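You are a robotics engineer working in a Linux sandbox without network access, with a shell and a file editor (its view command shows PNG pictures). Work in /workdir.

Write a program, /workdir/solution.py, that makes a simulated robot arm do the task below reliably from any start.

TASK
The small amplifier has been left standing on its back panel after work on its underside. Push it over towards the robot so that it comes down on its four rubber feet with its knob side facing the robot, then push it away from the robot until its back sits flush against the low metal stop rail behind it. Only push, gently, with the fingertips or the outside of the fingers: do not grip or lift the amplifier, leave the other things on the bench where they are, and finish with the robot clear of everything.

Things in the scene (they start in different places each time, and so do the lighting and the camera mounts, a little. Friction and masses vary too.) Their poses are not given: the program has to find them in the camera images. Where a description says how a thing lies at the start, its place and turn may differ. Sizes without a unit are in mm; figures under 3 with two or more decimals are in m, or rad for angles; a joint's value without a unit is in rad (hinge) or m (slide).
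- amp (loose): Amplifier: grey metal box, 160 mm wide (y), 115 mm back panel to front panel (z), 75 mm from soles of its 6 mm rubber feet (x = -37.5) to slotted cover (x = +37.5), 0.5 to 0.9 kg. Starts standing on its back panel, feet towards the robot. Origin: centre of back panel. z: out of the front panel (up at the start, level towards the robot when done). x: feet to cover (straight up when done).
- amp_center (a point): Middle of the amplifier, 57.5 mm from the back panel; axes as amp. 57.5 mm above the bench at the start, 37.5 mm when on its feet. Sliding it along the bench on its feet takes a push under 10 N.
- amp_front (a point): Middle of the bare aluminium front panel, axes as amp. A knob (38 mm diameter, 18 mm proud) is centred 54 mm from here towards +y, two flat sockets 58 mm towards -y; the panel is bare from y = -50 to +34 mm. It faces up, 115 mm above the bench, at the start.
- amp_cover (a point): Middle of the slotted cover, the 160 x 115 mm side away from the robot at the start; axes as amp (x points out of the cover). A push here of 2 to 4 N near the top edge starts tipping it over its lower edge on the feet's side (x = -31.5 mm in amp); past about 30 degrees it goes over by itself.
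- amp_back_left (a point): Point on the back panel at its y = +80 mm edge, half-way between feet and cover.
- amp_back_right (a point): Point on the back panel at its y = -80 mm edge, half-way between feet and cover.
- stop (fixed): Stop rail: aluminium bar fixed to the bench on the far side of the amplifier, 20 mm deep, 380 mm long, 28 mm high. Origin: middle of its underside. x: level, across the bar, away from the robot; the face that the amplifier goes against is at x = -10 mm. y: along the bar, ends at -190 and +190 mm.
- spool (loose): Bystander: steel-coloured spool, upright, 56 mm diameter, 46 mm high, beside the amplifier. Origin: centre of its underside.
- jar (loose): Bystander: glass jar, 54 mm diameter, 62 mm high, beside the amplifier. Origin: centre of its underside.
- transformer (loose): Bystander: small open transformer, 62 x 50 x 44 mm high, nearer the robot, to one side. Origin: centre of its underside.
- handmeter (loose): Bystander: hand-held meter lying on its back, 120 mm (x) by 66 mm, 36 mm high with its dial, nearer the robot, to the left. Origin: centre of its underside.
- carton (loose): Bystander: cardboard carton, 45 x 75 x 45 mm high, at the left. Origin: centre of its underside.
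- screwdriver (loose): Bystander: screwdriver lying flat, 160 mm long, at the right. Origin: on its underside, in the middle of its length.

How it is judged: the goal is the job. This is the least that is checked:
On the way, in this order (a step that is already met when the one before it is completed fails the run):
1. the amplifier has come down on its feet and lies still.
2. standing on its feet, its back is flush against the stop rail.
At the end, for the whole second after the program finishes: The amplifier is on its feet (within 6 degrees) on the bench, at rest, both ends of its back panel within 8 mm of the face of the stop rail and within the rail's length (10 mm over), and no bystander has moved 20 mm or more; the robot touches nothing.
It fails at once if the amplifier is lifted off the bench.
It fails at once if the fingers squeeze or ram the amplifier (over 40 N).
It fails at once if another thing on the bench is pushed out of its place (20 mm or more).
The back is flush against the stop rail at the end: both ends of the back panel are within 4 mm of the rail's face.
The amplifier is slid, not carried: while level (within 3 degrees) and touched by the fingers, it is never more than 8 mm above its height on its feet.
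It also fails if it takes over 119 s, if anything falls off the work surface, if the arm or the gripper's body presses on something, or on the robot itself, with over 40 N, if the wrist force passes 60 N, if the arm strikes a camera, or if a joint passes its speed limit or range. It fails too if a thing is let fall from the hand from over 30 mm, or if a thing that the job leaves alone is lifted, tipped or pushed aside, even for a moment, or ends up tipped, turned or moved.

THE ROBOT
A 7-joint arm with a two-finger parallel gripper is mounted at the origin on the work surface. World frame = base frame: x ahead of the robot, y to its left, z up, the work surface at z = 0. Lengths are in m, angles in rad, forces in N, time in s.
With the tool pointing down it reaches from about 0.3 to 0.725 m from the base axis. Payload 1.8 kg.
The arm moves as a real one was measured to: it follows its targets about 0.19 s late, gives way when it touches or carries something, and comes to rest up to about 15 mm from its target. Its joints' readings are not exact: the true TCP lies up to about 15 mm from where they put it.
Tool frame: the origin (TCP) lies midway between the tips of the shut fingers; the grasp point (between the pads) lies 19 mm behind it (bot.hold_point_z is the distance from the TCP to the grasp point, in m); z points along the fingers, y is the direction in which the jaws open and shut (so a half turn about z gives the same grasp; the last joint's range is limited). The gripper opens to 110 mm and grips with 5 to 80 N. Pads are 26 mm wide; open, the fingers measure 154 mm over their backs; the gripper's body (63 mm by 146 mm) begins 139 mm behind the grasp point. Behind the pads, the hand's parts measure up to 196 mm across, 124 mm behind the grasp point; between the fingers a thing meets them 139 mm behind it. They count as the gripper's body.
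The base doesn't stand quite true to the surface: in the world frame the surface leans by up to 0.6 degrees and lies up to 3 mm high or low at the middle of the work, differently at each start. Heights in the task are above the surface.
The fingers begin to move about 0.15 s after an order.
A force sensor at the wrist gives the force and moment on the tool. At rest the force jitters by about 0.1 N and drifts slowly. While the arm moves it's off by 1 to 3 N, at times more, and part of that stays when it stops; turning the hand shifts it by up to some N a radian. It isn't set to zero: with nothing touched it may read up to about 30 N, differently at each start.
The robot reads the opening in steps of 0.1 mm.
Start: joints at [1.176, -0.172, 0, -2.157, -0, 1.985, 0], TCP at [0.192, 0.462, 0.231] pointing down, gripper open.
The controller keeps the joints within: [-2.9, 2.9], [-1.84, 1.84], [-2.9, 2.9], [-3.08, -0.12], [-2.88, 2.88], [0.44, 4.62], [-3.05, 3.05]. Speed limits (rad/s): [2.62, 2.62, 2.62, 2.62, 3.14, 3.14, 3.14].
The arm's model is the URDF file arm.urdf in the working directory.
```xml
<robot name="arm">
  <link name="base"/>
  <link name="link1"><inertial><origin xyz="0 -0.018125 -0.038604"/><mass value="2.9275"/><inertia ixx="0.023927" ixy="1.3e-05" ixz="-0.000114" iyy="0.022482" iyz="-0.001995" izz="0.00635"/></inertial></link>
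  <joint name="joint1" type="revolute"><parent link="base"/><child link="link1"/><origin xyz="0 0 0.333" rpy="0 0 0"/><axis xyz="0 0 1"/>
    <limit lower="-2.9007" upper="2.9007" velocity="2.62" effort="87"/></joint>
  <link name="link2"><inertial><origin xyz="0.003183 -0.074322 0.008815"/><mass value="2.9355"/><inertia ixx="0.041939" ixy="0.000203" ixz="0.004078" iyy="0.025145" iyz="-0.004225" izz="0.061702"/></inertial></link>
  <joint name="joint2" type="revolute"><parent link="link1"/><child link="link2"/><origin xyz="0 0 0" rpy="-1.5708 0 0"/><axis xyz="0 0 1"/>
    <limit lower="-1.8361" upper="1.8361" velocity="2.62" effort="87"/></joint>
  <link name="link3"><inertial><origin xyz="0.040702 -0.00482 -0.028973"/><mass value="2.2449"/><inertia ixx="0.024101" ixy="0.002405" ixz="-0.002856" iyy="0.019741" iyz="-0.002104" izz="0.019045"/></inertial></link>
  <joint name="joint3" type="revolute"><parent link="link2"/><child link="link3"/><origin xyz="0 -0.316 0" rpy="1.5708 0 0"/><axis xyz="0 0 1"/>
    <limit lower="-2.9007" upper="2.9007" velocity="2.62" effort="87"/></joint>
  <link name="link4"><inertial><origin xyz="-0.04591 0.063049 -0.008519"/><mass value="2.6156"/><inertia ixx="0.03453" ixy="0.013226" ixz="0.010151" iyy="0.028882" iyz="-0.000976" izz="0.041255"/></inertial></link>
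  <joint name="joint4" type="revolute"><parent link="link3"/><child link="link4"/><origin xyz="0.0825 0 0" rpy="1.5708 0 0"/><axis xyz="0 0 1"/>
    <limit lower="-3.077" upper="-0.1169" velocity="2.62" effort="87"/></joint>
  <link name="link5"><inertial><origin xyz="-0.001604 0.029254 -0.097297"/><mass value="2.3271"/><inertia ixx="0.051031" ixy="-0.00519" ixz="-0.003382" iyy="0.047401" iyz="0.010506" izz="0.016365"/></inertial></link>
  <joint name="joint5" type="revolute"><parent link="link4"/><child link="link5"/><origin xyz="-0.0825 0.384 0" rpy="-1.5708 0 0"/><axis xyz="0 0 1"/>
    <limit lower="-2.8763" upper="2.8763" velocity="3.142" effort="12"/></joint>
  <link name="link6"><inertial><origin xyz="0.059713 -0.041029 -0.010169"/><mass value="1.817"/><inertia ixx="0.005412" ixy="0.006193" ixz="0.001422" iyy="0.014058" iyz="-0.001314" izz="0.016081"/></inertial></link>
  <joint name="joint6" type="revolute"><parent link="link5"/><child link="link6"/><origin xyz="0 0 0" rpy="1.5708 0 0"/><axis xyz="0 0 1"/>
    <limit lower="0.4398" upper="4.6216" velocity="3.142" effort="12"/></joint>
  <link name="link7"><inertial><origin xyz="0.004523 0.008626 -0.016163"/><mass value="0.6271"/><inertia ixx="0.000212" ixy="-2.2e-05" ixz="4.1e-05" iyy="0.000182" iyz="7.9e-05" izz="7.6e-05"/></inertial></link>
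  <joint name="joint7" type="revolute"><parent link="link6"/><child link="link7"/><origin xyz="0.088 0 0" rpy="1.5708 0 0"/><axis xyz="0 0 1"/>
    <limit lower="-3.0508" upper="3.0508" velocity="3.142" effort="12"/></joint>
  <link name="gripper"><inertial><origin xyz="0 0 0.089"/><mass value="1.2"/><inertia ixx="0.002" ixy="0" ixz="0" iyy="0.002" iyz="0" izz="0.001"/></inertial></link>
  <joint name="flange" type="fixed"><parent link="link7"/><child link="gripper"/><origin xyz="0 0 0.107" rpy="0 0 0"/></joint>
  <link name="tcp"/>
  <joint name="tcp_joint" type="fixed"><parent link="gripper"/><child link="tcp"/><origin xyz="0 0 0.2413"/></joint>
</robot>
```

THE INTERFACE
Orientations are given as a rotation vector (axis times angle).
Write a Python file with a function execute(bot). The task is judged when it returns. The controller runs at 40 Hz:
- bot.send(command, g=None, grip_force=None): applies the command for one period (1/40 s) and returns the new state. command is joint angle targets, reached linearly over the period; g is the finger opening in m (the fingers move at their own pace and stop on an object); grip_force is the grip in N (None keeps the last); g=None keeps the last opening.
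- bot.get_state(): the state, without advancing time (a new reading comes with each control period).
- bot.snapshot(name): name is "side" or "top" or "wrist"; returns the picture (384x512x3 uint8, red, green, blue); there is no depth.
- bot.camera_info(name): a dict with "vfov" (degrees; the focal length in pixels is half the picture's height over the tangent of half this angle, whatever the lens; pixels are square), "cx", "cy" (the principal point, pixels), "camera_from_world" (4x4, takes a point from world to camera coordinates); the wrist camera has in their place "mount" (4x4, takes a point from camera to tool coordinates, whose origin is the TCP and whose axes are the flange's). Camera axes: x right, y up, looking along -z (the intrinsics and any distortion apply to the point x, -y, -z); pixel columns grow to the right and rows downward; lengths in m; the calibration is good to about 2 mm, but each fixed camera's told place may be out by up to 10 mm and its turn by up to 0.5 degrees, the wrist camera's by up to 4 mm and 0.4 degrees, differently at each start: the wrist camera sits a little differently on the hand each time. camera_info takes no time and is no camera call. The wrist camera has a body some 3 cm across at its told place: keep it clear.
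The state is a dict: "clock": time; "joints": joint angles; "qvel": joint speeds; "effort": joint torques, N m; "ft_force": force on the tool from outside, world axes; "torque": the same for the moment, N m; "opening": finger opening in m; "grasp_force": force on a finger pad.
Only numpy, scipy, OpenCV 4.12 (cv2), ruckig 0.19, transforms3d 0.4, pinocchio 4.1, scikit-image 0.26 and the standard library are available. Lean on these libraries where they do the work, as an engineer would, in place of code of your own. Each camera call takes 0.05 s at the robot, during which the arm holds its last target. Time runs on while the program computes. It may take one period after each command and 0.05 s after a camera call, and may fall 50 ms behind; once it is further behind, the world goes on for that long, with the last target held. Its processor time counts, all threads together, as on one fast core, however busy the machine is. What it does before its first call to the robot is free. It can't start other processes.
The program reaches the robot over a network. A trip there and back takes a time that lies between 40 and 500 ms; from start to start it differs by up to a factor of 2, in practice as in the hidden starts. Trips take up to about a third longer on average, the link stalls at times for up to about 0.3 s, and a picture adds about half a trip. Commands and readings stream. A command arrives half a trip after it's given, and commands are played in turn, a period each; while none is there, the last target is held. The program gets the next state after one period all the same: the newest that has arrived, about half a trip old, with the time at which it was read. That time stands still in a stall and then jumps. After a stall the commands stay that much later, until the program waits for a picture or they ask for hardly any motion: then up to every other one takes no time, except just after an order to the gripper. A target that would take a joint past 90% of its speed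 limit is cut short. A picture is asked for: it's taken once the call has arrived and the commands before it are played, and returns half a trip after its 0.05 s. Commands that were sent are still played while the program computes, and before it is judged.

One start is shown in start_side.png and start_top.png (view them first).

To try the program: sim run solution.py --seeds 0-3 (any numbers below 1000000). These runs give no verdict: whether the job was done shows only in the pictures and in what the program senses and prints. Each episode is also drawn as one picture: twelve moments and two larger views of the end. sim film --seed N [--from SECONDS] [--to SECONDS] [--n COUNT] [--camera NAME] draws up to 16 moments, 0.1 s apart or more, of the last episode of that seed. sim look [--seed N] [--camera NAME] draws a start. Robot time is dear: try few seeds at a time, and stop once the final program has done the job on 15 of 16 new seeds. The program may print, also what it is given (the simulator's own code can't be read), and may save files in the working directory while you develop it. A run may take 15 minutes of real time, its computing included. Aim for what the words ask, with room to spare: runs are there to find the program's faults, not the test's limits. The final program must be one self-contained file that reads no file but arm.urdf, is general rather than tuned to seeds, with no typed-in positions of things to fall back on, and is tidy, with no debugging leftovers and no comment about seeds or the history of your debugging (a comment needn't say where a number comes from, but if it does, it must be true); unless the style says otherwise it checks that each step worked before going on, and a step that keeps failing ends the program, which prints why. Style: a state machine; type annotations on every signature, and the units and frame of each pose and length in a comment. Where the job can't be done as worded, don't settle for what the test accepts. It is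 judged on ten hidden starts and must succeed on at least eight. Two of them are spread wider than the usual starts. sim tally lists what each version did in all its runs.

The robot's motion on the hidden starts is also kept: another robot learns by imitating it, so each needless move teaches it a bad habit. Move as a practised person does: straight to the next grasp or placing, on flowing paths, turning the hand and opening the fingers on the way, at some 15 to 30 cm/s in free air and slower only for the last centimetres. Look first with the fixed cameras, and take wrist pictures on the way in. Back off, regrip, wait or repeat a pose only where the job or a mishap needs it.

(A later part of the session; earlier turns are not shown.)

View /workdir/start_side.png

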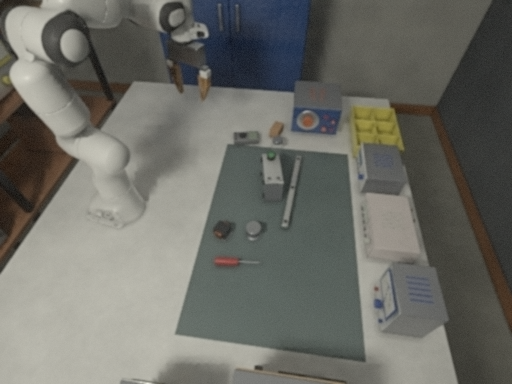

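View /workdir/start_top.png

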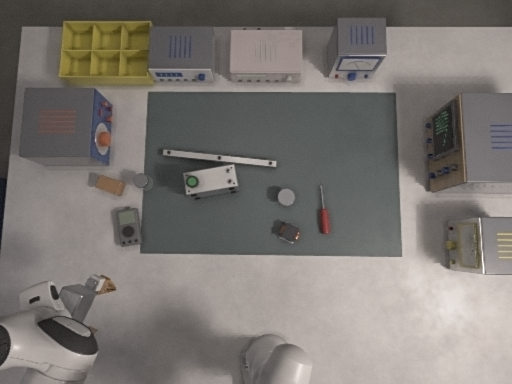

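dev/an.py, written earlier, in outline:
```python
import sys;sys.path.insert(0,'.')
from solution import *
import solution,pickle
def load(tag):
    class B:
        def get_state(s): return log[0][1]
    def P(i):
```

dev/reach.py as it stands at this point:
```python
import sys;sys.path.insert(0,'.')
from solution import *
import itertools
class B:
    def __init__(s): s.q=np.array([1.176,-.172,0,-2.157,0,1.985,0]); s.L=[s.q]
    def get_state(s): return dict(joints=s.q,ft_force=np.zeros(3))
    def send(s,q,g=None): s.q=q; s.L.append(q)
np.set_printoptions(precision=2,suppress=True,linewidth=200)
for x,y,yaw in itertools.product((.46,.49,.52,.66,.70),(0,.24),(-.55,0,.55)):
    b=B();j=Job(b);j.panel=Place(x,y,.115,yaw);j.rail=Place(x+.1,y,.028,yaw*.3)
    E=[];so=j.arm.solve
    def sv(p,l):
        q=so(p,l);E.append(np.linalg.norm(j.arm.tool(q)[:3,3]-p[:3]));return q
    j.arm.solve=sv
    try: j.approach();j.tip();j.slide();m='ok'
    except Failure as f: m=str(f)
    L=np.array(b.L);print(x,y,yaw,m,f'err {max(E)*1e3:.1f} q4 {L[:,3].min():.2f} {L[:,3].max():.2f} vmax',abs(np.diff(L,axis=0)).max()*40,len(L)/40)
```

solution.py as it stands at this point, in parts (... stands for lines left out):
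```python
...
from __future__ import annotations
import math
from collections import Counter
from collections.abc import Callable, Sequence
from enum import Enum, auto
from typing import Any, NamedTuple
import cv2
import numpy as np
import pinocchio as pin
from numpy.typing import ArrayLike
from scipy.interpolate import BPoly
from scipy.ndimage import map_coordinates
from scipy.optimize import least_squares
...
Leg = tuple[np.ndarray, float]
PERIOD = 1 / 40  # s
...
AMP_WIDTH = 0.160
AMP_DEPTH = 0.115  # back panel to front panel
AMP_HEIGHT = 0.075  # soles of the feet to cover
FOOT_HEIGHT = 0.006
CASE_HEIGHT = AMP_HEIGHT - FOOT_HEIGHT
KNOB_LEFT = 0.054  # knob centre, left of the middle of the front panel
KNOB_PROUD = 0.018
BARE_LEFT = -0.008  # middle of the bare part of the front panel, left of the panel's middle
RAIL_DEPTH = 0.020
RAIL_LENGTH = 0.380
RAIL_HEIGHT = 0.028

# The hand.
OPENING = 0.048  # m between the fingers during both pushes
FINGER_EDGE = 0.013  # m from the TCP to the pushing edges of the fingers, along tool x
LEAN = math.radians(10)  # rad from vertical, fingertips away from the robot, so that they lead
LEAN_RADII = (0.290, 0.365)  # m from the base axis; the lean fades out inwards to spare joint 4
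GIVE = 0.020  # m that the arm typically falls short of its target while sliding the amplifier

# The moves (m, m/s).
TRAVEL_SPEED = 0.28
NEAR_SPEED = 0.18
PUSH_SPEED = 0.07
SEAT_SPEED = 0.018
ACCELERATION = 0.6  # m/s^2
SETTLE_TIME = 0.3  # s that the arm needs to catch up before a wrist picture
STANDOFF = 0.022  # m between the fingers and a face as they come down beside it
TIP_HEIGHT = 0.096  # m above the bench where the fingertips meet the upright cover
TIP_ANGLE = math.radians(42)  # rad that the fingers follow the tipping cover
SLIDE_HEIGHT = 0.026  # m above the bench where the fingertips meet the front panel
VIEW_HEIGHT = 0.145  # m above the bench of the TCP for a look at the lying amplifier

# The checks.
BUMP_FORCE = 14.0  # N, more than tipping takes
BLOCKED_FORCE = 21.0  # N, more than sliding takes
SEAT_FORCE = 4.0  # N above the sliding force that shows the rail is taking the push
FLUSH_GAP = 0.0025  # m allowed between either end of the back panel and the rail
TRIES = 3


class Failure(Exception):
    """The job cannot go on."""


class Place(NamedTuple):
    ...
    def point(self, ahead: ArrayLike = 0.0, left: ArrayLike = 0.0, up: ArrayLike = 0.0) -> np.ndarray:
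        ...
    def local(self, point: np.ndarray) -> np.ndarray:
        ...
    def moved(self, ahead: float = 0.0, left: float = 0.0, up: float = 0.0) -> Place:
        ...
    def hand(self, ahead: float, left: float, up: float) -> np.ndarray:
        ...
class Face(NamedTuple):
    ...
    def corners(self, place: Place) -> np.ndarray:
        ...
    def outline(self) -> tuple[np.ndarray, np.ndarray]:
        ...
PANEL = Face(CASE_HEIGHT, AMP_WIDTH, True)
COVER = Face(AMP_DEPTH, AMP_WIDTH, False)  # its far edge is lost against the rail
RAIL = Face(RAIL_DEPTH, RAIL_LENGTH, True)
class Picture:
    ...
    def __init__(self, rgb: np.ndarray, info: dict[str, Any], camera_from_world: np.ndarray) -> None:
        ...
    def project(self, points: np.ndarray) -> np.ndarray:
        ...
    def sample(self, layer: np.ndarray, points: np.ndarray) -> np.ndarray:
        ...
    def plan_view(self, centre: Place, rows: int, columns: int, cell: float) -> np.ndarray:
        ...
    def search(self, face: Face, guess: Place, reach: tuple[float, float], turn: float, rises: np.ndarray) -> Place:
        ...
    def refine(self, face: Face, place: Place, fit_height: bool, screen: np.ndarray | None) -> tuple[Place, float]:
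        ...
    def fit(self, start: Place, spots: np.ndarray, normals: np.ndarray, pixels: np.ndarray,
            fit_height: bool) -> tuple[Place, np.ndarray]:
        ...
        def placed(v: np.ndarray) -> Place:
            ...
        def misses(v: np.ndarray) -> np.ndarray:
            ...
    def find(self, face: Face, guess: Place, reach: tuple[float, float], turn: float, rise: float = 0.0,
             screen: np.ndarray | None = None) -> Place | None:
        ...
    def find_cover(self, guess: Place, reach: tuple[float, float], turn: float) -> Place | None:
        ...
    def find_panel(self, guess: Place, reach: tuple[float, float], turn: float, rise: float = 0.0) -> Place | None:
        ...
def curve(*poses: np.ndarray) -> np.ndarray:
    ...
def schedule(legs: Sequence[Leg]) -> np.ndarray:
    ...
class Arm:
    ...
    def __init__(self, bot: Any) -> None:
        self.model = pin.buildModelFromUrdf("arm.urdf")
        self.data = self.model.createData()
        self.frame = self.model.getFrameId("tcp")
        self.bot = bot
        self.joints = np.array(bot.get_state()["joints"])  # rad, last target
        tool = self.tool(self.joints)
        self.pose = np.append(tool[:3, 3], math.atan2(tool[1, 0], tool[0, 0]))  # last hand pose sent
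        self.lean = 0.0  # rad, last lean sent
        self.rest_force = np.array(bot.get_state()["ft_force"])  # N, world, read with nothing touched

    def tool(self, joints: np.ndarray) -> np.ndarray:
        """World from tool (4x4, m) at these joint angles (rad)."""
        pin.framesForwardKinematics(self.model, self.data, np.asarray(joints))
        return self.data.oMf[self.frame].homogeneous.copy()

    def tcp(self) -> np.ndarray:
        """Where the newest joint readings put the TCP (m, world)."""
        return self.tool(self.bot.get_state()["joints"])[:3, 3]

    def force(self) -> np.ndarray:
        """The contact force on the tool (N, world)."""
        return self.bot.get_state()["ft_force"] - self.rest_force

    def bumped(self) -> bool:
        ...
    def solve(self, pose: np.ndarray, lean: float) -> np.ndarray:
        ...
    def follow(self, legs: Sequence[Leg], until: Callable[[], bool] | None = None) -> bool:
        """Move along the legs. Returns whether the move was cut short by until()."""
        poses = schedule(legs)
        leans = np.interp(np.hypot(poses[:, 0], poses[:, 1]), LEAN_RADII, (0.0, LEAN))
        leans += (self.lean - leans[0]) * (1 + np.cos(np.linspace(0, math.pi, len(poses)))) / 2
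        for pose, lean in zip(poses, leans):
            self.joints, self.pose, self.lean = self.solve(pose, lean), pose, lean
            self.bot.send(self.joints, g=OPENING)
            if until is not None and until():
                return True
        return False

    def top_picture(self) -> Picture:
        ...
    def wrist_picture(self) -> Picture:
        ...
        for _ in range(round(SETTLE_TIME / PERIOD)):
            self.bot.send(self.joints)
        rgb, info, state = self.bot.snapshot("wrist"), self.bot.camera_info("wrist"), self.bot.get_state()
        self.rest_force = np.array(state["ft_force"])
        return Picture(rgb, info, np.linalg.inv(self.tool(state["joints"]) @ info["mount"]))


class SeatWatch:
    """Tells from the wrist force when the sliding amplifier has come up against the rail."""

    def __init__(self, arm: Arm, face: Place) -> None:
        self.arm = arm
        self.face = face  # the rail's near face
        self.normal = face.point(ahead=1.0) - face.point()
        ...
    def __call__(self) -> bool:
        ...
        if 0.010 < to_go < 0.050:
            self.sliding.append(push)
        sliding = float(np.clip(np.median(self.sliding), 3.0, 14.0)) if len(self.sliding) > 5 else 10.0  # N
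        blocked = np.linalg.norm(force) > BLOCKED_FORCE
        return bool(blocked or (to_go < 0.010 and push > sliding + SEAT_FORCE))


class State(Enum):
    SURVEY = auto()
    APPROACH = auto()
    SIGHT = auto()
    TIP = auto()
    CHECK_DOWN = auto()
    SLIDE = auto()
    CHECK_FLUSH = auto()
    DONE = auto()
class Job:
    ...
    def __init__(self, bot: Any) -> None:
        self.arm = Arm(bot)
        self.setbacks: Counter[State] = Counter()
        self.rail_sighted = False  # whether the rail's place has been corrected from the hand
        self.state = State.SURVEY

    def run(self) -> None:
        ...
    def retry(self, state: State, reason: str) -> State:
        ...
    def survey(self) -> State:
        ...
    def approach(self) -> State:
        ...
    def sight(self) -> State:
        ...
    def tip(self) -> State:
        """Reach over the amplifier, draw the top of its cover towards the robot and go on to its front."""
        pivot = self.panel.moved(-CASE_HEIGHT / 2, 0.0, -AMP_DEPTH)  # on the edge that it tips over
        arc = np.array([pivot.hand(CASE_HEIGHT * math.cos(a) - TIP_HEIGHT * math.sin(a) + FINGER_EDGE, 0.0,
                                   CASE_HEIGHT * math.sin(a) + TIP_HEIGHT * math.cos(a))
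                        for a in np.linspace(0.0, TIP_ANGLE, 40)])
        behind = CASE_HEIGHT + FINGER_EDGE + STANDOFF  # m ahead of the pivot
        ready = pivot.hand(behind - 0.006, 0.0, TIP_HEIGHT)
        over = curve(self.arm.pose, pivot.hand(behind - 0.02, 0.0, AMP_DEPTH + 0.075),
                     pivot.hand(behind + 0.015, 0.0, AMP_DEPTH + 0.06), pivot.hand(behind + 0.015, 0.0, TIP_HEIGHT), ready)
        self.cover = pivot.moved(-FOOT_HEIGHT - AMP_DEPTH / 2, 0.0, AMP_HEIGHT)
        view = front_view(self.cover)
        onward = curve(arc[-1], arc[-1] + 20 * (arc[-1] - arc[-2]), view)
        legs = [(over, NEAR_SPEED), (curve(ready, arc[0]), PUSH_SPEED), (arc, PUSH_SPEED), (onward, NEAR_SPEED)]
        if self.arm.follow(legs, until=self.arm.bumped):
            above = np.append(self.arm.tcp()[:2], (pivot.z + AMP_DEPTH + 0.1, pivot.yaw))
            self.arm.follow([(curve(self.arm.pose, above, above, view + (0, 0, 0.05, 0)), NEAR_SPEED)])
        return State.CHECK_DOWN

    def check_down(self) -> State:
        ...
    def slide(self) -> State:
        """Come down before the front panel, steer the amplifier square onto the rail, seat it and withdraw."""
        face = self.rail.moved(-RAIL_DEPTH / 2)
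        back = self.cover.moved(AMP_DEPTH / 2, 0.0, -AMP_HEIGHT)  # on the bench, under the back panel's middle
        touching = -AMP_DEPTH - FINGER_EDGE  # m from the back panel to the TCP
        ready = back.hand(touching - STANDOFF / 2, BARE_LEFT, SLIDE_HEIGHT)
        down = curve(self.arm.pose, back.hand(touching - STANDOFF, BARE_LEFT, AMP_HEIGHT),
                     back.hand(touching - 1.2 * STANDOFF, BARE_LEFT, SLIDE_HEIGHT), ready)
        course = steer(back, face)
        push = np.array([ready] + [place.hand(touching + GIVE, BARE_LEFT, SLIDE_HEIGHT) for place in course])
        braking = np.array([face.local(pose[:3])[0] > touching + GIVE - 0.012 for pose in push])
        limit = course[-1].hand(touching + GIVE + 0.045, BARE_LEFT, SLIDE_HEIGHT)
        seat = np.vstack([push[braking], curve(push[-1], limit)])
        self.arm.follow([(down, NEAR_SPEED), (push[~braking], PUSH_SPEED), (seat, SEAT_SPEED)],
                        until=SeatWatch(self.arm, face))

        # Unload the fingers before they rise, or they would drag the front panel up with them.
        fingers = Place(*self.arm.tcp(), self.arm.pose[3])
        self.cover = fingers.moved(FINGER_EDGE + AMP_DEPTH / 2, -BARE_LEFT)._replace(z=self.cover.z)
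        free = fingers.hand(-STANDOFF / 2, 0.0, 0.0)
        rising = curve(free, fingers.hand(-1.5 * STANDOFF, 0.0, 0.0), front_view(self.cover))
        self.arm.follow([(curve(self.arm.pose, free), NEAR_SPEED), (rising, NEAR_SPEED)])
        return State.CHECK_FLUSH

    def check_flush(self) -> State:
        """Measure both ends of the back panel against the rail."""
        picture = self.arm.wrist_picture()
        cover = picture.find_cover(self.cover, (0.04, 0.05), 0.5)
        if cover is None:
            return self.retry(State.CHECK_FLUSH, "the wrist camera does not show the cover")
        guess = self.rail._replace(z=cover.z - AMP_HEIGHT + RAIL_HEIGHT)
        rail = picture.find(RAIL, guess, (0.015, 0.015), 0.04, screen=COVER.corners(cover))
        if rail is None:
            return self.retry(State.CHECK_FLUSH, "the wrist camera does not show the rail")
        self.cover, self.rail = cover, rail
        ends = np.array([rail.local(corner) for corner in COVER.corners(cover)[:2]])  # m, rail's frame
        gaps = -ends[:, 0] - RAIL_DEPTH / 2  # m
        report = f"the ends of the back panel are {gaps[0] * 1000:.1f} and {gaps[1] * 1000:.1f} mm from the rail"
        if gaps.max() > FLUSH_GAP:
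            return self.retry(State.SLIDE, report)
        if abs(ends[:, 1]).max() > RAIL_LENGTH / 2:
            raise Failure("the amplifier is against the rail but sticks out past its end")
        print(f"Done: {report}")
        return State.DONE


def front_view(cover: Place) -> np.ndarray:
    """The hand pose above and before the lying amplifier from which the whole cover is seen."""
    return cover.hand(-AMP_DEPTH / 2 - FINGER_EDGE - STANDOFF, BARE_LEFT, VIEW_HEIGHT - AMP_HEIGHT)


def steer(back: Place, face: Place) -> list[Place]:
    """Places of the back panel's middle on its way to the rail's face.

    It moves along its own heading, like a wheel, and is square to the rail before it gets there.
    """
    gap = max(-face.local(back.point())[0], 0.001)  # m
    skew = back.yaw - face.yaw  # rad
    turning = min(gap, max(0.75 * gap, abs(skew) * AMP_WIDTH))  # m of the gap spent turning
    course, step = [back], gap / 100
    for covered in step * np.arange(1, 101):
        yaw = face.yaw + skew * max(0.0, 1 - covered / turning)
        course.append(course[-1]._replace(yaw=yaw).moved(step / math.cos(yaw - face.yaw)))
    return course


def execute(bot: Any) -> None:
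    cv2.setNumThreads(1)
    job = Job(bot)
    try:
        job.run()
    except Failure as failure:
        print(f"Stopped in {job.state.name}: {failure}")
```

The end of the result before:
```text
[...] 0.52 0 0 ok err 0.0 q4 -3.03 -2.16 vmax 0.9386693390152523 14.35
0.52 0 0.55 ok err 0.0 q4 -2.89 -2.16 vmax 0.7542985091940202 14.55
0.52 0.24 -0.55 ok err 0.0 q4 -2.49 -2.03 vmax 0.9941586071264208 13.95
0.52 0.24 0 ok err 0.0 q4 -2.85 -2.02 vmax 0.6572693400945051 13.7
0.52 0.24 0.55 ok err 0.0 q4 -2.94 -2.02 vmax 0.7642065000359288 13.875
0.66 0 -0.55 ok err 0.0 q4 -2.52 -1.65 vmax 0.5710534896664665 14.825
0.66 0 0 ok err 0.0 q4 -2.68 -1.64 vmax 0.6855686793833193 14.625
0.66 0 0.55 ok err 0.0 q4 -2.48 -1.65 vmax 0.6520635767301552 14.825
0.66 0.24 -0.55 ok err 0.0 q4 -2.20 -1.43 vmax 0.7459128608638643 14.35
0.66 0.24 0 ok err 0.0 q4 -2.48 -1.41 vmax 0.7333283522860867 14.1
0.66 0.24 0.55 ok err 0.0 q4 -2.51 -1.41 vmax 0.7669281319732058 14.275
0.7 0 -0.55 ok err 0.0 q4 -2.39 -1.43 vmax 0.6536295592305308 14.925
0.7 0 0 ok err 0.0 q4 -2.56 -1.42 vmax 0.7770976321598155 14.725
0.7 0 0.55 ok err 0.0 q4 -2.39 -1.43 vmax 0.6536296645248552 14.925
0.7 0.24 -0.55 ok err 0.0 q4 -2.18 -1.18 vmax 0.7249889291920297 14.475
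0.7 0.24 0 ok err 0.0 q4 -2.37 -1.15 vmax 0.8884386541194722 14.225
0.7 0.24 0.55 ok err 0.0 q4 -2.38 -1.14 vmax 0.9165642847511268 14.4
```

```bash
cd /workdir; cat > dev/t4.py <<'E'
import sys;sys.path.insert(0,'dev')
from an import *
out=[]
for tag in sys.argv[1:]:
    log,pics,arm,P=load(tag)
    a0=P(0).find_panel(Place(.55,0,.115,0),(.22,.36),.8); r0=P(0).find(RAIL,Place(a0.x+.13,a0.y,.028,0),(.1,.15),.45)
    a=P(1).find_panel(a0,(.045,.045),.1,.024); rl=P(1).find(RAIL,Place(*a.point(*a0.local(r0.point())),r0.yaw+a.yaw-a0.yaw),(.015,.015),.04,screen=PANEL.corners(a))
    c=P(2).find_cover(a.moved(-.098,0,-.04),(.05,.04),.25)
    ce=P(3).find_cover(rl.moved(-.0675,rl.local(c.point())[1],.047),(.04,.06),.5); re=P(3).find(RAIL,rl._replace(z=ce.z-.047),(.015,.015),.04,screen=COVER.corners(ce))
    rz=P(3).find(RAIL,re,(.015,.015),.04,.008,screen=COVER.corners(ce));rz1=P(1).find(RAIL,rl,(.015,.015),.04,.008)
    print('rail free z',(rz.z-re.z)*1e3,(rz1.z-rl.z)*1e3, 'rail moved',rl.local(re.point())*1e3)
    for i,pl,f in((1,a,PANEL),(2,c,COVER),(3,re,RAIL)):
        p=P(i);lin=pics[i][1][...,0].astype('f4');o=np.arange(-6,6.1,1)*1e-3;t=np.linspace(-.2,.2,20)[:,None]
        if f is RAIL:t=np.linspace(-.42,-.36,20)[:,None]
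        for nm,pts in(('near',pl.point(-f.depth/2-o,t*f.width)),('far',pl.point(f.depth/2+o,t*f.width)),('left',pl.point(t*f.depth*2,f.width/2+o)),('right',pl.point(t*f.depth*2,-f.width/2-o))):
            print(i,nm.ljust(5),p.sample(lin,pts).mean(0).round().astype(int))
    im=cv2.resize(pics[3][1][50:220,100:450,::-1],None,fx=4,fy=4,interpolation=cv2.INTER_CUBIC)
    for pl,f in((ce,COVER),(re,RAIL)):
        cv2.polylines(im,[((P(3).project(f.corners(pl))-(100,50)+.5)*4-.5).round().astype('i4')],True,(0,0,255),1)
    out.append(im)
cv2.imwrite('pics/s.png',np.vstack(out))
E
python dev/t4.py 161263478 161260531
```

View /workdir/pics/s.png

```text
rail free z 14.61806061139724 18.778171246913388 rail moved [-0.1  0.5 -3.1]
1 near  [204 203 203 205 206 196 160 126 116 117 118 118 119]
1 far   [197 200 200 202 203 182 128  79  64  65  67  68  68]
1 left  [158 169 183 194 194 180 147 125 121 122 124 124 124]
1 right [183 183 183 184 176 150 114  93  90  91  92  93  93]
2 near  [154 153 162 185 205 189 135  95  90  95 100 104 107]
2 far   [151 151 151 151 152 150 135 112  98  94  95  96  98]
2 left  [155 155 155 156 156 151 135 122 119 119 120 120 121]
2 right [150 150 150 151 148 133 105  82  74  76  77  77  78]
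3 near  [167 169 169 170 168 155 118  88  77  73  70  67  62]
3 far   [164 163 162 164 164 152 124  98  84  84  87  89  90]
3 left  [111 114 113 111 114 115 117 120 122 125 126 127 126]
3 right [75 77 79 80 80 82 84 84 85 87 87 83 86]
rail free z 2.5391135643212452 11.902861526870499 rail moved [-0.7 -1.  -2.1]
1 near  [180 182 183 182 180 172 147 127 122 123 124 123 123]
1 far   [179 178 179 180 180 172 136 108 102 104 106 108 110]
1 left  [163 175 188 199 206 198 161 134 132 133 134 135 135]
1 right [179 180 181 182 180 160 122  93  86  88  88  89  89]
2 near  [161 160 161 169 183 172 124  91  86  88  91  92  94]
2 far   [164 163 164 164 165 162 150 132 123 121 122 123 124]
2 left  [169 169 170 171 172 168 149 133 128 130 131 132 132]
2 right [161 161 162 163 161 145 115  90  83  83  83  84  84]
3 near  [181 179 176 173 169 159 127 101  89  84  81  76  72]
3 far   [179 179 179 180 182 175 149 122 107 107 109 112 113]
3 left  [125 131 134 136 137 138 139 140 141 144 146 147 147]
3 right [74 78 80 80 81 81 86 87 87 87 87 89 92]
```

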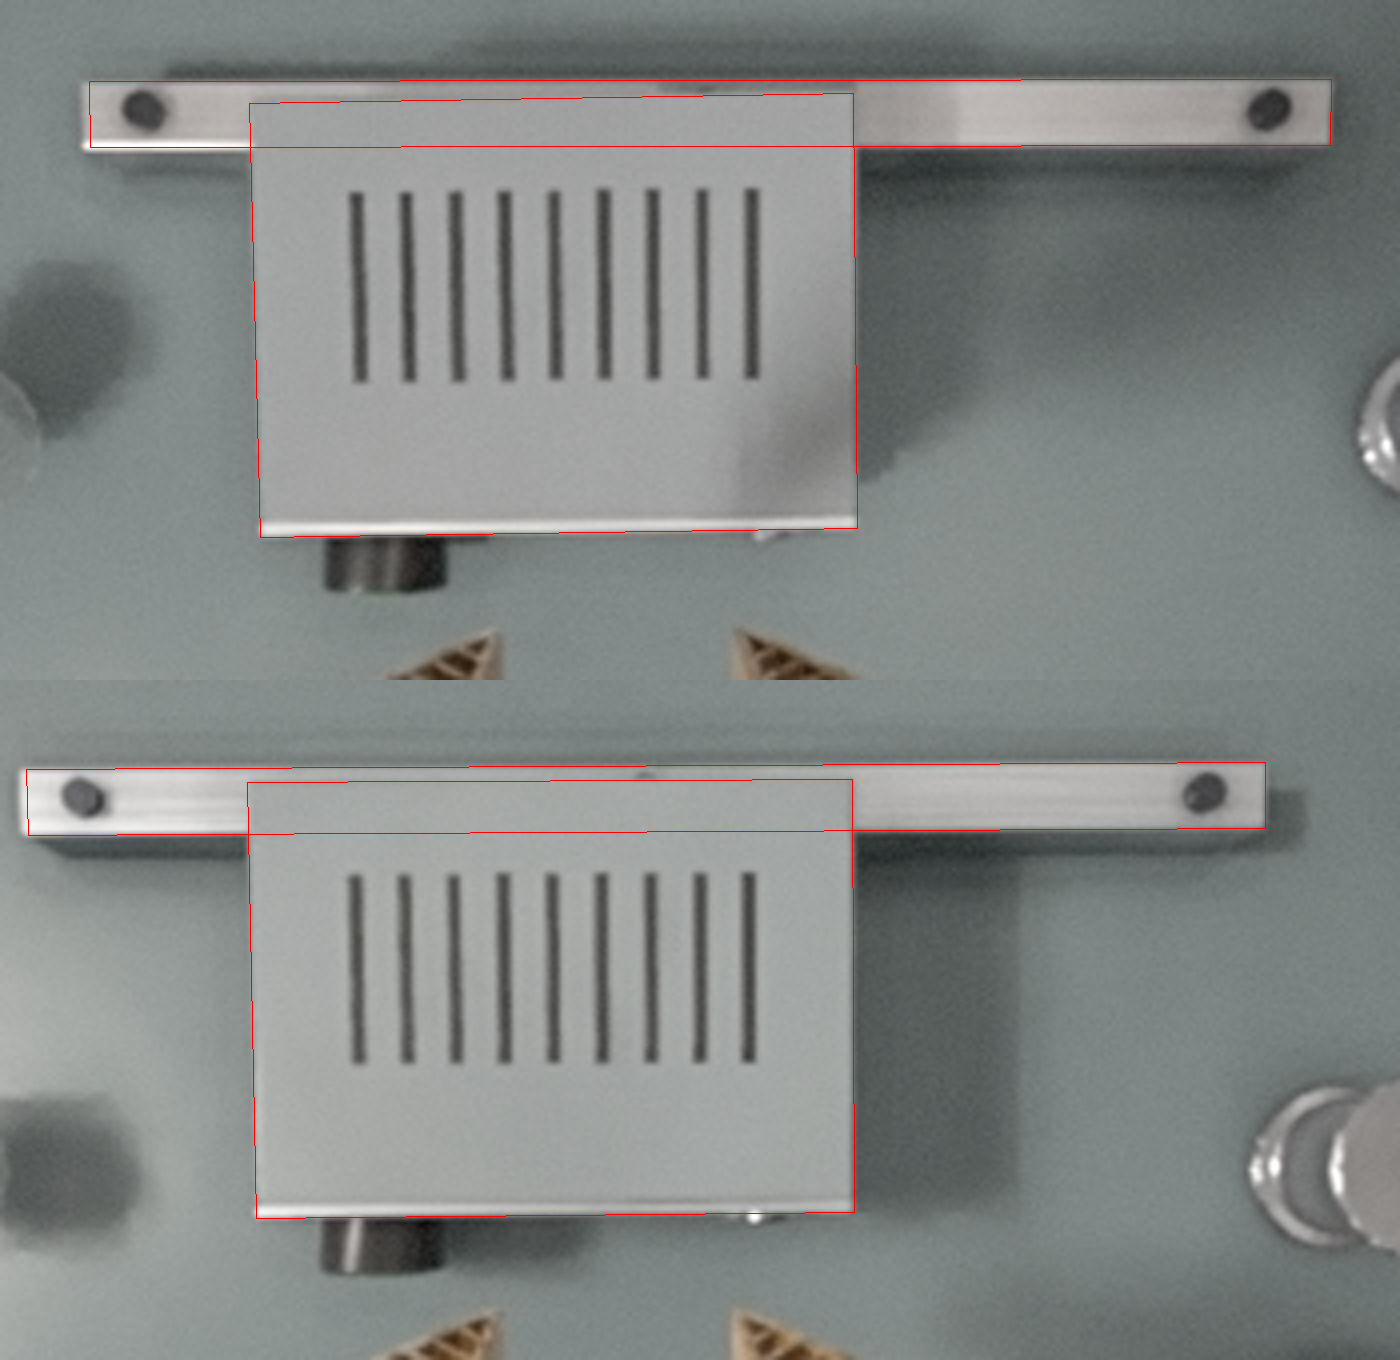

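```bash
cd /workdir; python dev/an.py 8 161263478 | tail -28; cat > dev/t5.py <<'E'
import sys;sys.path.insert(0,'dev')
from an import *
np.set_printoptions(precision=2)
log,pics,arm,P=load('157675838')
def J(q): return pin.computeFrameJacobian(arm.model,arm.data,q,arm.frame,pin.LOCAL_WORLD_ALIGNED)
i0,i1=660,790
d=lambda i:log[i][1]['joints']-log[i-25][0]
F=np.array([s['ft_force'] for q,s in log]);E=np.array([s['effort'] for q,s in log])
dF=F[i1-5:i1+5].mean(0)-F[i0-5:i0+5].mean(0)
tau=J(log[i1][1]['joints'])[:3].T@dF; dq=d(i1)-d(i0)
print(dF,tau,dq*1e3,tau/dq,(E[i1]-E[i0])/dq)
K=tau/dq
for r in (.36,.42,.5,.56,.62):
    arm.joints=log[i1][0];q=arm.solve(np.array([r,0,.03,0]),LEAN);j=J(q)[[0,2]][:,[1,3,5]]
    C=j@np.diag(1/K[[1,3,5]])@j.T*1e3;print(r,C.ravel(),np.linalg.inv(C).ravel())
E
python dev/t5.py
```

```text
333 10.43 [-273.7    4.6   18.1] [-271.8    2.6  112.3] [0.3 0.  0.4] 7.9
341 10.65 [-257.6    7.2   -4.5] [-277.1    2.2   95.1] [ 0.2 -0.5  1.3] 7.9
349 10.83 [-233.8   10.9   -4.7] [-279.2    2.    63.8] [-0.5 -0.4 -0.3] 8.0
357 11.05 [-219.7   15.1   -4.7] [-279.8    2.    24.4] [ 0.2  0.1 -0.5] 8.0
365 11.25 [-206.4   19.    -4.7] [-271.7    2.6   -1.2] [-1.2  0.  -1.3] 8.0
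373 11.44 [-193.1   22.6   -4.7] [-249.9    4.7   -4.8] [-0.9 -0.8  0.3] 8.1
381 11.65 [-179.7   26.    -4.7] [-239.5    6.3   -5.9] [-7.9 -1.9  4.9] 7.7
389 11.85 [-166.2   29.    -4.7] [-228.5   10.6   -5.9] [-7.6 -2.6  4.1] 6.4
397 12.05 [-152.7   31.8   -4.7] [-215.    15.6   -5.9] [-7.3 -2.   3.4] 5.0
405 12.24 [-138.9   32.8   -4.7] [-202.3   19.6   -5.8] [-6.9 -1.6  3.5] 3.7
413 12.44 [-129.1   32.8   -4.7] [-189.2   23.3   -5.6] [-7.  -1.4  3.3] 2.5
421 12.65 [-125.5   32.8   -4.7] [-175.5   26.7   -5.5] [-6.6 -1.7  3.3] 1.1
429 12.85 [-121.9   32.8   -4.7] [-162.1   28.9   -5.4] [-7.  -1.8  3.4] 0.5
437 13.05 [-118.3   32.8   -4.7] [-151.1   29.9   -5.4] [-6.8 -2.1  4.6] 0.4
445 13.25 [-114.7   32.8   -4.7] [-146.7   30.3   -5.3] [-7.7 -2.1  4.6] 0.4
453 13.44 [-111.1   32.8   -4.7] [-144.    30.6   -5.3] [-8.3 -1.7  4.6] 0.4
461 13.65 [-107.5   32.8   -4.7] [-140.5   31.    -5.2] [-7.6 -2.3  4. ] 0.4
469 13.85 [-103.9   32.8   -4.7] [-138.9   31.    -5.2] [-8.4 -1.4  3.9] 0.4
477 14.04 [-100.3   32.8   -4.7] [-138.7   30.9   -5.1] [-10.3  -1.    5.5] 0.4
485 14.25 [-98.6  32.8  -4.7] [-138.6   30.8   -5.1] [-11.8  -0.9   6.4] 0.4
493 14.44 [-108.3   32.4   -4.7] [-138.6   30.8   -5. ] [-12.9  -1.1   6.8] 0.4
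501 14.65 [-138.9   31.3   -4.6] [-138.5   30.7   -5. ] [-14.4  -1.4   7.6] 0.4
509 14.85 [-161.8   30.9   15.2] [-138.5   30.6   -4.9] [-14.3  -1.4   7.7] 0.4
517 15.04 [-164.3   30.9   51.1] [-139.1   30.6   -5.4] [-8.1 -0.9  5.4] 0.4
525 15.24 [-162.9   30.9   86.7] [-141.2   30.8   -8.8] [ 1.3 -0.7 -0.8] 0.3
533 15.45 [-161.1   30.9  110.1] [-154.2   29.8   -1.1] [-0.1 -0.6 -1.4] 0.2
541 15.65 [-160.7   30.9  114.3] [-155.5   29.9   36.6] [ 1.  -2.  -0.5] 0.3
549 15.85 [-160.7   30.9  114.3] [-158.4   29.1   77.2] [-0.  -1.   0.3] 0.2
[-10.18   1.8    4.93] [ 1.28  0.25  1.36 -3.89  0.28 -2.74  0.  ] [  6.98 -35.82   0.   -33.73  -6.01 -48.85  23.46] [   183.56     -6.84 419530.1     115.21    -46.75     56.11      0.  ] [   -128.03      27.8  -175551.53    -108.37     -24.03     -47.94     -16.34]
0.36 [ -8.09 -12.9  -12.9  -17.16] [ 0.62 -0.47 -0.47  0.29]
0.42 [ -8.07 -15.56 -15.56 -24.01] [ 0.5  -0.32 -0.32  0.17]
0.5 [ -8.19 -19.07 -19.07 -34.68] [ 0.44 -0.24 -0.24  0.1 ]
0.56 [ -8.36 -21.7  -21.7  -43.85] [ 0.42 -0.21 -0.21  0.08]
0.62 [ -8.58 -24.34 -24.34 -54.05] [ 0.42 -0.19 -0.19  0.07]
```

```bash
cd /workdir; cat > dev/t6.py <<'E'
import sys;sys.path.insert(0,'dev')
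from an import *
np.set_printoptions(precision=2)
last={}
of=Picture.fit
def f(s,start,spots,normals,pixels,fh):
    r=of(s,start,spots,normals,pixels,fh);last['d']=(r[0],spots,normals,pixels);return r
Picture.fit=f
def six(p,ds):
    c=ds[0][0].point()
    def mis(v):
        R=pin.rpy.rpyToMatrix(0,0,ds[0][0].yaw);R=R@pin.rpy.rpyToMatrix(v[0],v[1],0)@R.T;o=[]
        for k,(pl,sp,n,px) in enumerate(ds):
            q=Place(pl.x+v[3+3*k],pl.y+v[4+3*k],pl.z+v[2],pl.yaw+v[5+3*k])
            pr=lambda s:p.project((q.point(*s.T)-c)@R.T+c)
            A=pr(sp);T=pr(sp+.01*n[:,::-1])-A;D=px-A
            o.append((T[:,0]*D[:,1]-T[:,1]*D[:,0])/np.linalg.norm(T,axis=1))
        return np.concatenate(o)
    r=least_squares(mis,np.zeros(3+3*len(ds)),loss='soft_l1',f_scale=.3,x_scale=.01);v=r.x
    return np.degrees(v[:2]),[Place(pl.x+v[3+3*k],pl.y+v[4+3*k],pl.z+v[2],pl.yaw+v[5+3*k]) for k,(pl,*_) in enumerate(ds)],np.median(abs(r.fun))
for tag in sys.argv[1:]:
    log,pics,arm,P=load(tag)
    a0=P(0).find_panel(Place(.55,0,.115,0),(.22,.36),.8); r0=P(0).find(RAIL,Place(a0.x+.13,a0.y,.028,0),(.1,.15),.45)
    a=P(1).find_panel(a0,(.045,.045),.1,.024);d1=last['d']; rl=P(1).find(RAIL,Place(*a.point(*a0.local(r0.point())),r0.yaw+a.yaw-a0.yaw),(.015,.015),.04,screen=PANEL.corners(a));d2=last['d']
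    c=P(2).find(COVER._replace(far_edge_shows=True),a.moved(-.098,0,-.04),(.05,.04),.25,.008);d3=last['d']
    ce=P(3).find_cover(rl.moved(-.0675,rl.local(c.point())[1],.047),(.04,.06),.5);d4=last['d']; re=P(3).find(RAIL,rl._replace(z=ce.z-.047),(.015,.015),.04,screen=COVER.corners(ce));d5=last['d']
    t,pl,m=six(P(3),[d4,d5])
    print(tag,six(P(1),[d1])[0],six(P(1),[d1,d2])[0],six(P(2),[d3])[0],t,round(m,2),'gaps',np.array([-pl[1].local(x)[0]-.01 for x in COVER.corners(pl[0])[:2]])*1e3,'plain',np.array([-re.local(x)[0]-.01 for x in COVER.corners(ce)[:2]])*1e3,'yaw carried-seen',math.degrees(r0.yaw+a.yaw-a0.yaw-rl.yaw))
E
python dev/t6.py 161263478 161247876 161260531
```

```text
161263478 [-1.42 -3.34] [ 2.82 -5.62] [-0.65 -1.29] [ 1.3  -3.35] 0.13 gaps [-0.91 -1.28] plain [4.34 2.14] yaw carried-seen 0.14981004218806637
161247876 [ 1.18 -4.31] [ 3.33 -2.26] [-2.22 -0.67] [ 5.44 -2.49] 0.22 gaps [-3.42  1.27] plain [2.9  1.83] yaw carried-seen -0.535513952648966
161260531 [-0.52 -1.72] [ 0.77 -1.64] [ 0.37 -1.  ] [-0.61 -1.46] 0.13 gaps [0.64 0.03] plain [2.3  2.25] yaw carried-seen -0.28249419714572943
```

```bash
cd /workdir; cat > dev/ed2.py <<'E'
s=open('solution.py').read()
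def rep(a,b,n=1):
    global s
    assert s.count(a)==n,(a,s.count(a)); s=s.replace(a,b)
rep("BARE_LEFT = -0.008  # middle of the bare part of the front panel, left of the panel's middle\n","")
s=s.replace("BARE_LEFT","SLIDE_LEFT")
rep("OPENING = 0.048","OPENING = 0.040")
rep('''LEAN = math.radians(10)  # rad from vertical, fingertips away from the robot, so that they lead
LEAN_RADII = (0.290, 0.365)  # m from the base axis; the lean fades out inwards to spare joint 4
''','''LEANS = (-0.09, 0.175)  # rad from vertical, fingertips away from the robot so that they lead, ...
LEAN_RADII = (0.250, 0.365)  # ... at these distances (m) from the base axis: close in, joint 4 runs out
''')
rep("LEAN_RADII, (0.0, LEAN))","LEAN_RADII, LEANS)")
rep('''VIEW_HEIGHT =''','''SLIDE_LEFT = -0.005  # m left of the front panel's middle, where the TCP pushes: clear of the knob
SEAT_SLOPE = 0.15  # m of rise per m of seating; the arm bears down as it gives way, adding friction
VIEW_HEIGHT =''')
rep('''FLUSH_GAP = 0.0025  # m allowed between either end of the back panel and the rail
''','''FLUSH_SKEW = 0.0025  # m by which the gaps at the two ends of the back panel may differ
FLUSH_GAP = 0.005  # m of gap that may be seen at the nearer end; a tilt error of the camera shifts both ends
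''')
rep('''        self.lean = 0.0  # rad, last lean sent
''','''        self.lean = 0.0  # rad, last lean sent
        self.yaw_trim = 0.0  # rad added to the yaw of the poses in the current move
''')
rep('''        tool = self.tool(self.joints)
        self.pose = np.append(tool[:3, 3], math.atan2(tool[1, 0], tool[0, 0]))  # last hand pose sent
''','''        self.pose = self.hand().hand(0.0, 0.0, 0.0)  # last hand pose sent
''')
rep('''    def tcp(self) -> np.ndarray:
        """Where the newest joint readings put the TCP (m, world)."""
        return self.tool(self.bot.get_state()["joints"])[:3, 3]
''','''    def fingers(self) -> Place:
        """Where the newest joint readings put the TCP, heading square to the line of the fingertips."""
        tool = self.tool(self.bot.get_state()["joints"])
        return Place(*tool[:3, 3], math.atan2(tool[0, 1], -tool[1, 1]))
''')
rep("self.hand().hand(","self.fingers().hand(")
rep('''        for pose, lean in zip(poses, leans):
            self.joints, self.pose, self.lean = self.solve(pose, lean), pose, lean
''','''        self.yaw_trim = 0.0
        for pose, lean in zip(poses, leans):
            self.pose, self.lean = pose + (0, 0, 0, self.yaw_trim), lean
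            self.joints = self.solve(self.pose, lean)
''')
a=s.index('class SeatWatch');b=s.index('class State(')
s=s[:a]+'''class Seating:
    """Watches the slide: holds the hand square to the rail at the end and feels the amplifier meet it."""

    def __init__(self, arm: Arm, stop: Place) -> None:
        self.arm = arm
        self.stop = stop  # on the rail's near face
        self.forces: list[np.ndarray] = []  # N, world, one per period
        self.sliding: list[float] = []  # N towards the rail while sliding short of it
        self.seated = False

    def step(self) -> bool:
        """Call once a period. Returns whether to stop pushing."""
        fingers = self.arm.fingers()
        to_go = -self.stop.local(fingers.point())[0] - FINGER_EDGE - AMP_DEPTH  # m
        if to_go < 0.022:
            turn = np.clip(self.stop.yaw - fingers.yaw, -0.015, 0.015)  # rad
            self.arm.yaw_trim += turn * PERIOD  # slowly, since the readings are late
        self.forces.append(self.arm.force())
        force = np.median(self.forces[-5:], axis=0)
        push = -float(force[:2] @ (math.cos(self.stop.yaw), math.sin(self.stop.yaw)))  # N
        if 0.010 < to_go < 0.050:
            self.sliding.append(push)
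        sliding = np.clip(np.median(self.sliding), 4.0, 14.0) if len(self.sliding) > 5 else 10.0  # N
        self.seated = bool(to_go < 0.010 and push > sliding + SEAT_FORCE)
        return self.seated or bool(np.linalg.norm(force) > BLOCKED_FORCE)


'''+s[b:]
rep("above = np.append(self.arm.tcp()[:2], (pivot.z + AMP_DEPTH + 0.1, pivot.yaw))","above = self.arm.fingers()._replace(z=pivot.z).hand(0.0, 0.0, AMP_DEPTH + 0.1)")
a=s.index('        face = self.rail.moved');b=s.index('        self.cover = fingers.moved')
s=s[:a]+'''        stop = self.rail.moved(-RAIL_DEPTH / 2)
        back = self.cover.moved(AMP_DEPTH / 2, 0.0, -AMP_HEIGHT)  # on the bench, under the back panel's middle
        touching = -AMP_DEPTH - FINGER_EDGE  # m from the back panel to the TCP
        ready = back.hand(touching - STANDOFF / 2, SLIDE_LEFT, SLIDE_HEIGHT)
        down = curve(self.arm.pose, back.hand(touching - STANDOFF, SLIDE_LEFT, AMP_HEIGHT),
                     back.hand(touching - 1.2 * STANDOFF, SLIDE_LEFT, SLIDE_HEIGHT), ready)
        course = steer(back, stop)
        push = np.array([ready] + [place.hand(touching + GIVE, SLIDE_LEFT, SLIDE_HEIGHT) for place in course])
        farthest = 0.05  # m that the target may run on while the rail is not felt
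        limit = course[-1].hand(touching + GIVE + farthest, SLIDE_LEFT, SLIDE_HEIGHT + SEAT_SLOPE * farthest)
        seating = Seating(self.arm, stop)
        self.arm.follow([(down, NEAR_SPEED), (push, PUSH_SPEED), (curve(push[-1], limit), SEAT_SPEED)], seating.step)
        self.seated = seating.seated

        # Unload the fingers before they rise, or they would drag the front panel up with them.
        fingers = self.arm.fingers()
'''+s[b:]
rep("GIVE = 0.020  # m that the arm typically falls short of its target while sliding the amplifier","GIVE = 0.014  # m by which the target leads the fingers: the least the arm gives way while sliding")
rep('''        self.state = State.SURVEY
''','''        self.seated = False  # whether the last slide ended with the rail felt
        self.state = State.SURVEY
''')
a=s.index('        report = f"the ends');b=s.index('        if abs(ends[:, 1])')
s=s[:a]+'''        if not self.seated or gaps.min() > FLUSH_GAP or np.ptp(gaps) > FLUSH_SKEW:
            felt = "felt" if self.seated else "not felt"
            return self.retry(State.SLIDE, f"not flush: rail {felt}, gaps seen {np.round(gaps * 1000, 1)} mm")
'''+s[b:]
rep('print(f"Done: {report}")','print(f"Done: on its feet, pressed to the rail and square to it within {np.ptp(gaps) * 1000:.1f} mm")')
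a=s.index('def steer(');b=s.index('def execute')
s=s[:a]+s[a:b].replace('face','stop').replace("rail's stop","rail's face (stop)")+s[b:]
open('solution.py','w').write(s)
E
python dev/ed2.py
cat > dev/gap.py <<'E'

def execute(bot):
    cv2.setNumThreads(1)
    job = Job(bot)
    try:
        job.run()
    except Failure as failure:
        print(f"Stopped in {job.state.name}: {failure}"); return
    job.arm.follow([(curve(job.arm.pose, job.cover.hand(0.0575-0.025,0,0.04)),.2)])
    job.arm.wrist_picture()
E
cat > dev/gapv.py <<'E'
import sys;sys.path.insert(0,'dev')
from an import *
out=[]
for tag in sys.argv[1:]:
    log,pics,arm,P=load(tag)
    im=cv2.resize(pics[-1][1][150:215,130:390,::-1],None,fx=5,fy=5,interpolation=cv2.INTER_CUBIC);cv2.putText(im,tag,(5,20),0,.7,(0,0,255),2);out.append(im)
cv2.imwrite('pics/g.png',np.vstack(out))
E
python dev/reach.py | awk '{print $1,$2,$3,$4,$5,$6,$7,$8}' | head -4
cat solution.py dev/gap.py dev/rec.py > dev/trial.py; sim run dev/trial.py --seeds 0,9,13,16 | tee dev/out.txt; T=$(grep rec dev/out.txt | awk '{print $2}'); python dev/an.py 0 $T; python dev/gapv.py $T
```

View /workdir/pics/g.png

```text
0.46 0 -0.55 ok err 0.0 q4 -3.02
0.46 0 0 ok err 3.7 q4 -3.06
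0.46 0 0.55 ok err 0.0 q4 -3.01
0.46 0.24 -0.55 ok err 0.0 q4 -2.64
seed 0: ran (20.22 s, 0.25 s of it while the program computed)
  peaks (forces smoothed over 0.04 s; joint_speed as a share of its limit): {'wrist_N': 15.14, 'joint_speed': 0.25}
  printed:
    Done: on its feet, pressed to the rail and square to it within 2.1 mm
    rec 166177962
seed 9: ran (18.31 s, 0.29 s of it while the program computed)
  peaks (forces smoothed over 0.04 s; joint_speed as a share of its limit): {'wrist_N': 10.94, 'joint_speed': 0.29}
  printed:
    Done: on its feet, pressed to the rail and square to it within 0.4 mm
    rec 166109396
seed 13: ran (18.21 s, 0.39 s of it while the program computed)
  peaks (forces smoothed over 0.04 s; joint_speed as a share of its limit): {'wrist_N': 10.82, 'joint_speed': 0.24}
  printed:
    Done: on its feet, pressed to the rail and square to it within 0.4 mm
    rec 166103473
seed 16: ran (18.89 s, 0.32 s of it while the program computed)
  peaks (forces smoothed over 0.04 s; joint_speed as a share of its limit): {'wrist_N': 13.68, 'joint_speed': 0.27}
  printed:
    Done: on its feet, pressed to the rail and square to it within 0.4 mm
    rec 166155232
seed 0 drawn, picture: /workdir/pics/film_10_0.png
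seed 9 drawn, picture: /workdir/pics/film_10_9.png
seed 13 drawn, picture: /workdir/pics/film_10_13.png
seed 16 drawn, picture: /workdir/pics/film_10_16.png
4 run
166177962 amp 0.612 0.007 1 skew 8 d [ 3.5 -7.9 15.2] land [-1.2  2.9 -3.5] 0.1 [0.99, 0.98, 0.93, 0.98, 0.97, 0.95, 0.86]
    tip: gap 16 h 91 F 3.4 | slide: gap 28 lat -8 h 26 hmin 21 togo -77.0 end [-3.1 45.3  0. ] 0.8 q4 -2.82
    slideF [-6.5 -1.   2.5] max 15.1 slots 0.6 knob [0.36000001430511475, 0.3799999952316284]
166109396 amp 0.552 -0.087 18 skew 14 d [ -2.6 -15.4  10.9] land [-5.4  0.4 -3.6] -0.2 [0.97, 0.99, 1.0, 0.98, 0.98, 0.97, 0.95]
    tip: gap 16 h 89 F 2.9 | slide: gap 27 lat 1 h 24 hmin 20 togo -89.8 end [-2.  37.7  0. ] 0.1 q4 -2.81
    slideF [-5.9 -0.7  1.2] max 12.4 slots 0.52 knob [0.38999998569488525, 0.3700000047683716]
166103473 amp 0.530 0.166 -20 skew -17 d [ 8.6 -7.1 13.6] land [-2.9  4.  -1.9] 0.4 [1.0, 0.99, 1.0, 1.0, 1.0, 0.92, 0.95]
    tip: gap 19 h 89 F 2.1 | slide: gap 27 lat -13 h 23 hmin 19 togo -90.7 end [-2.2 46.2  0. ] 0.1 q4 -2.76
    slideF [-6.  -0.3  0.4] max 12.3 slots 0.57 knob [0.27000001072883606, 0.3100000023841858]
166155232 amp 0.524 -0.010 10 skew 12 d [14.8 -2.2 14.8] land [-3.5  0.3 -3.1] -0.2 [1.0, 0.98, 0.99, 1.0, 0.98, 0.93, 1.0]
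    tip: gap 16 h 92 F 2.7 | slide: gap 26 lat -6 h 25 hmin 20 togo -87.1 end [ -2.  -40.7   0. ] -0.2 q4 -3.00
    slideF [-6.   0.5  2.1] max 14.2 slots 0.51 knob [0.33000001311302185, 0.38999998569488525]
```

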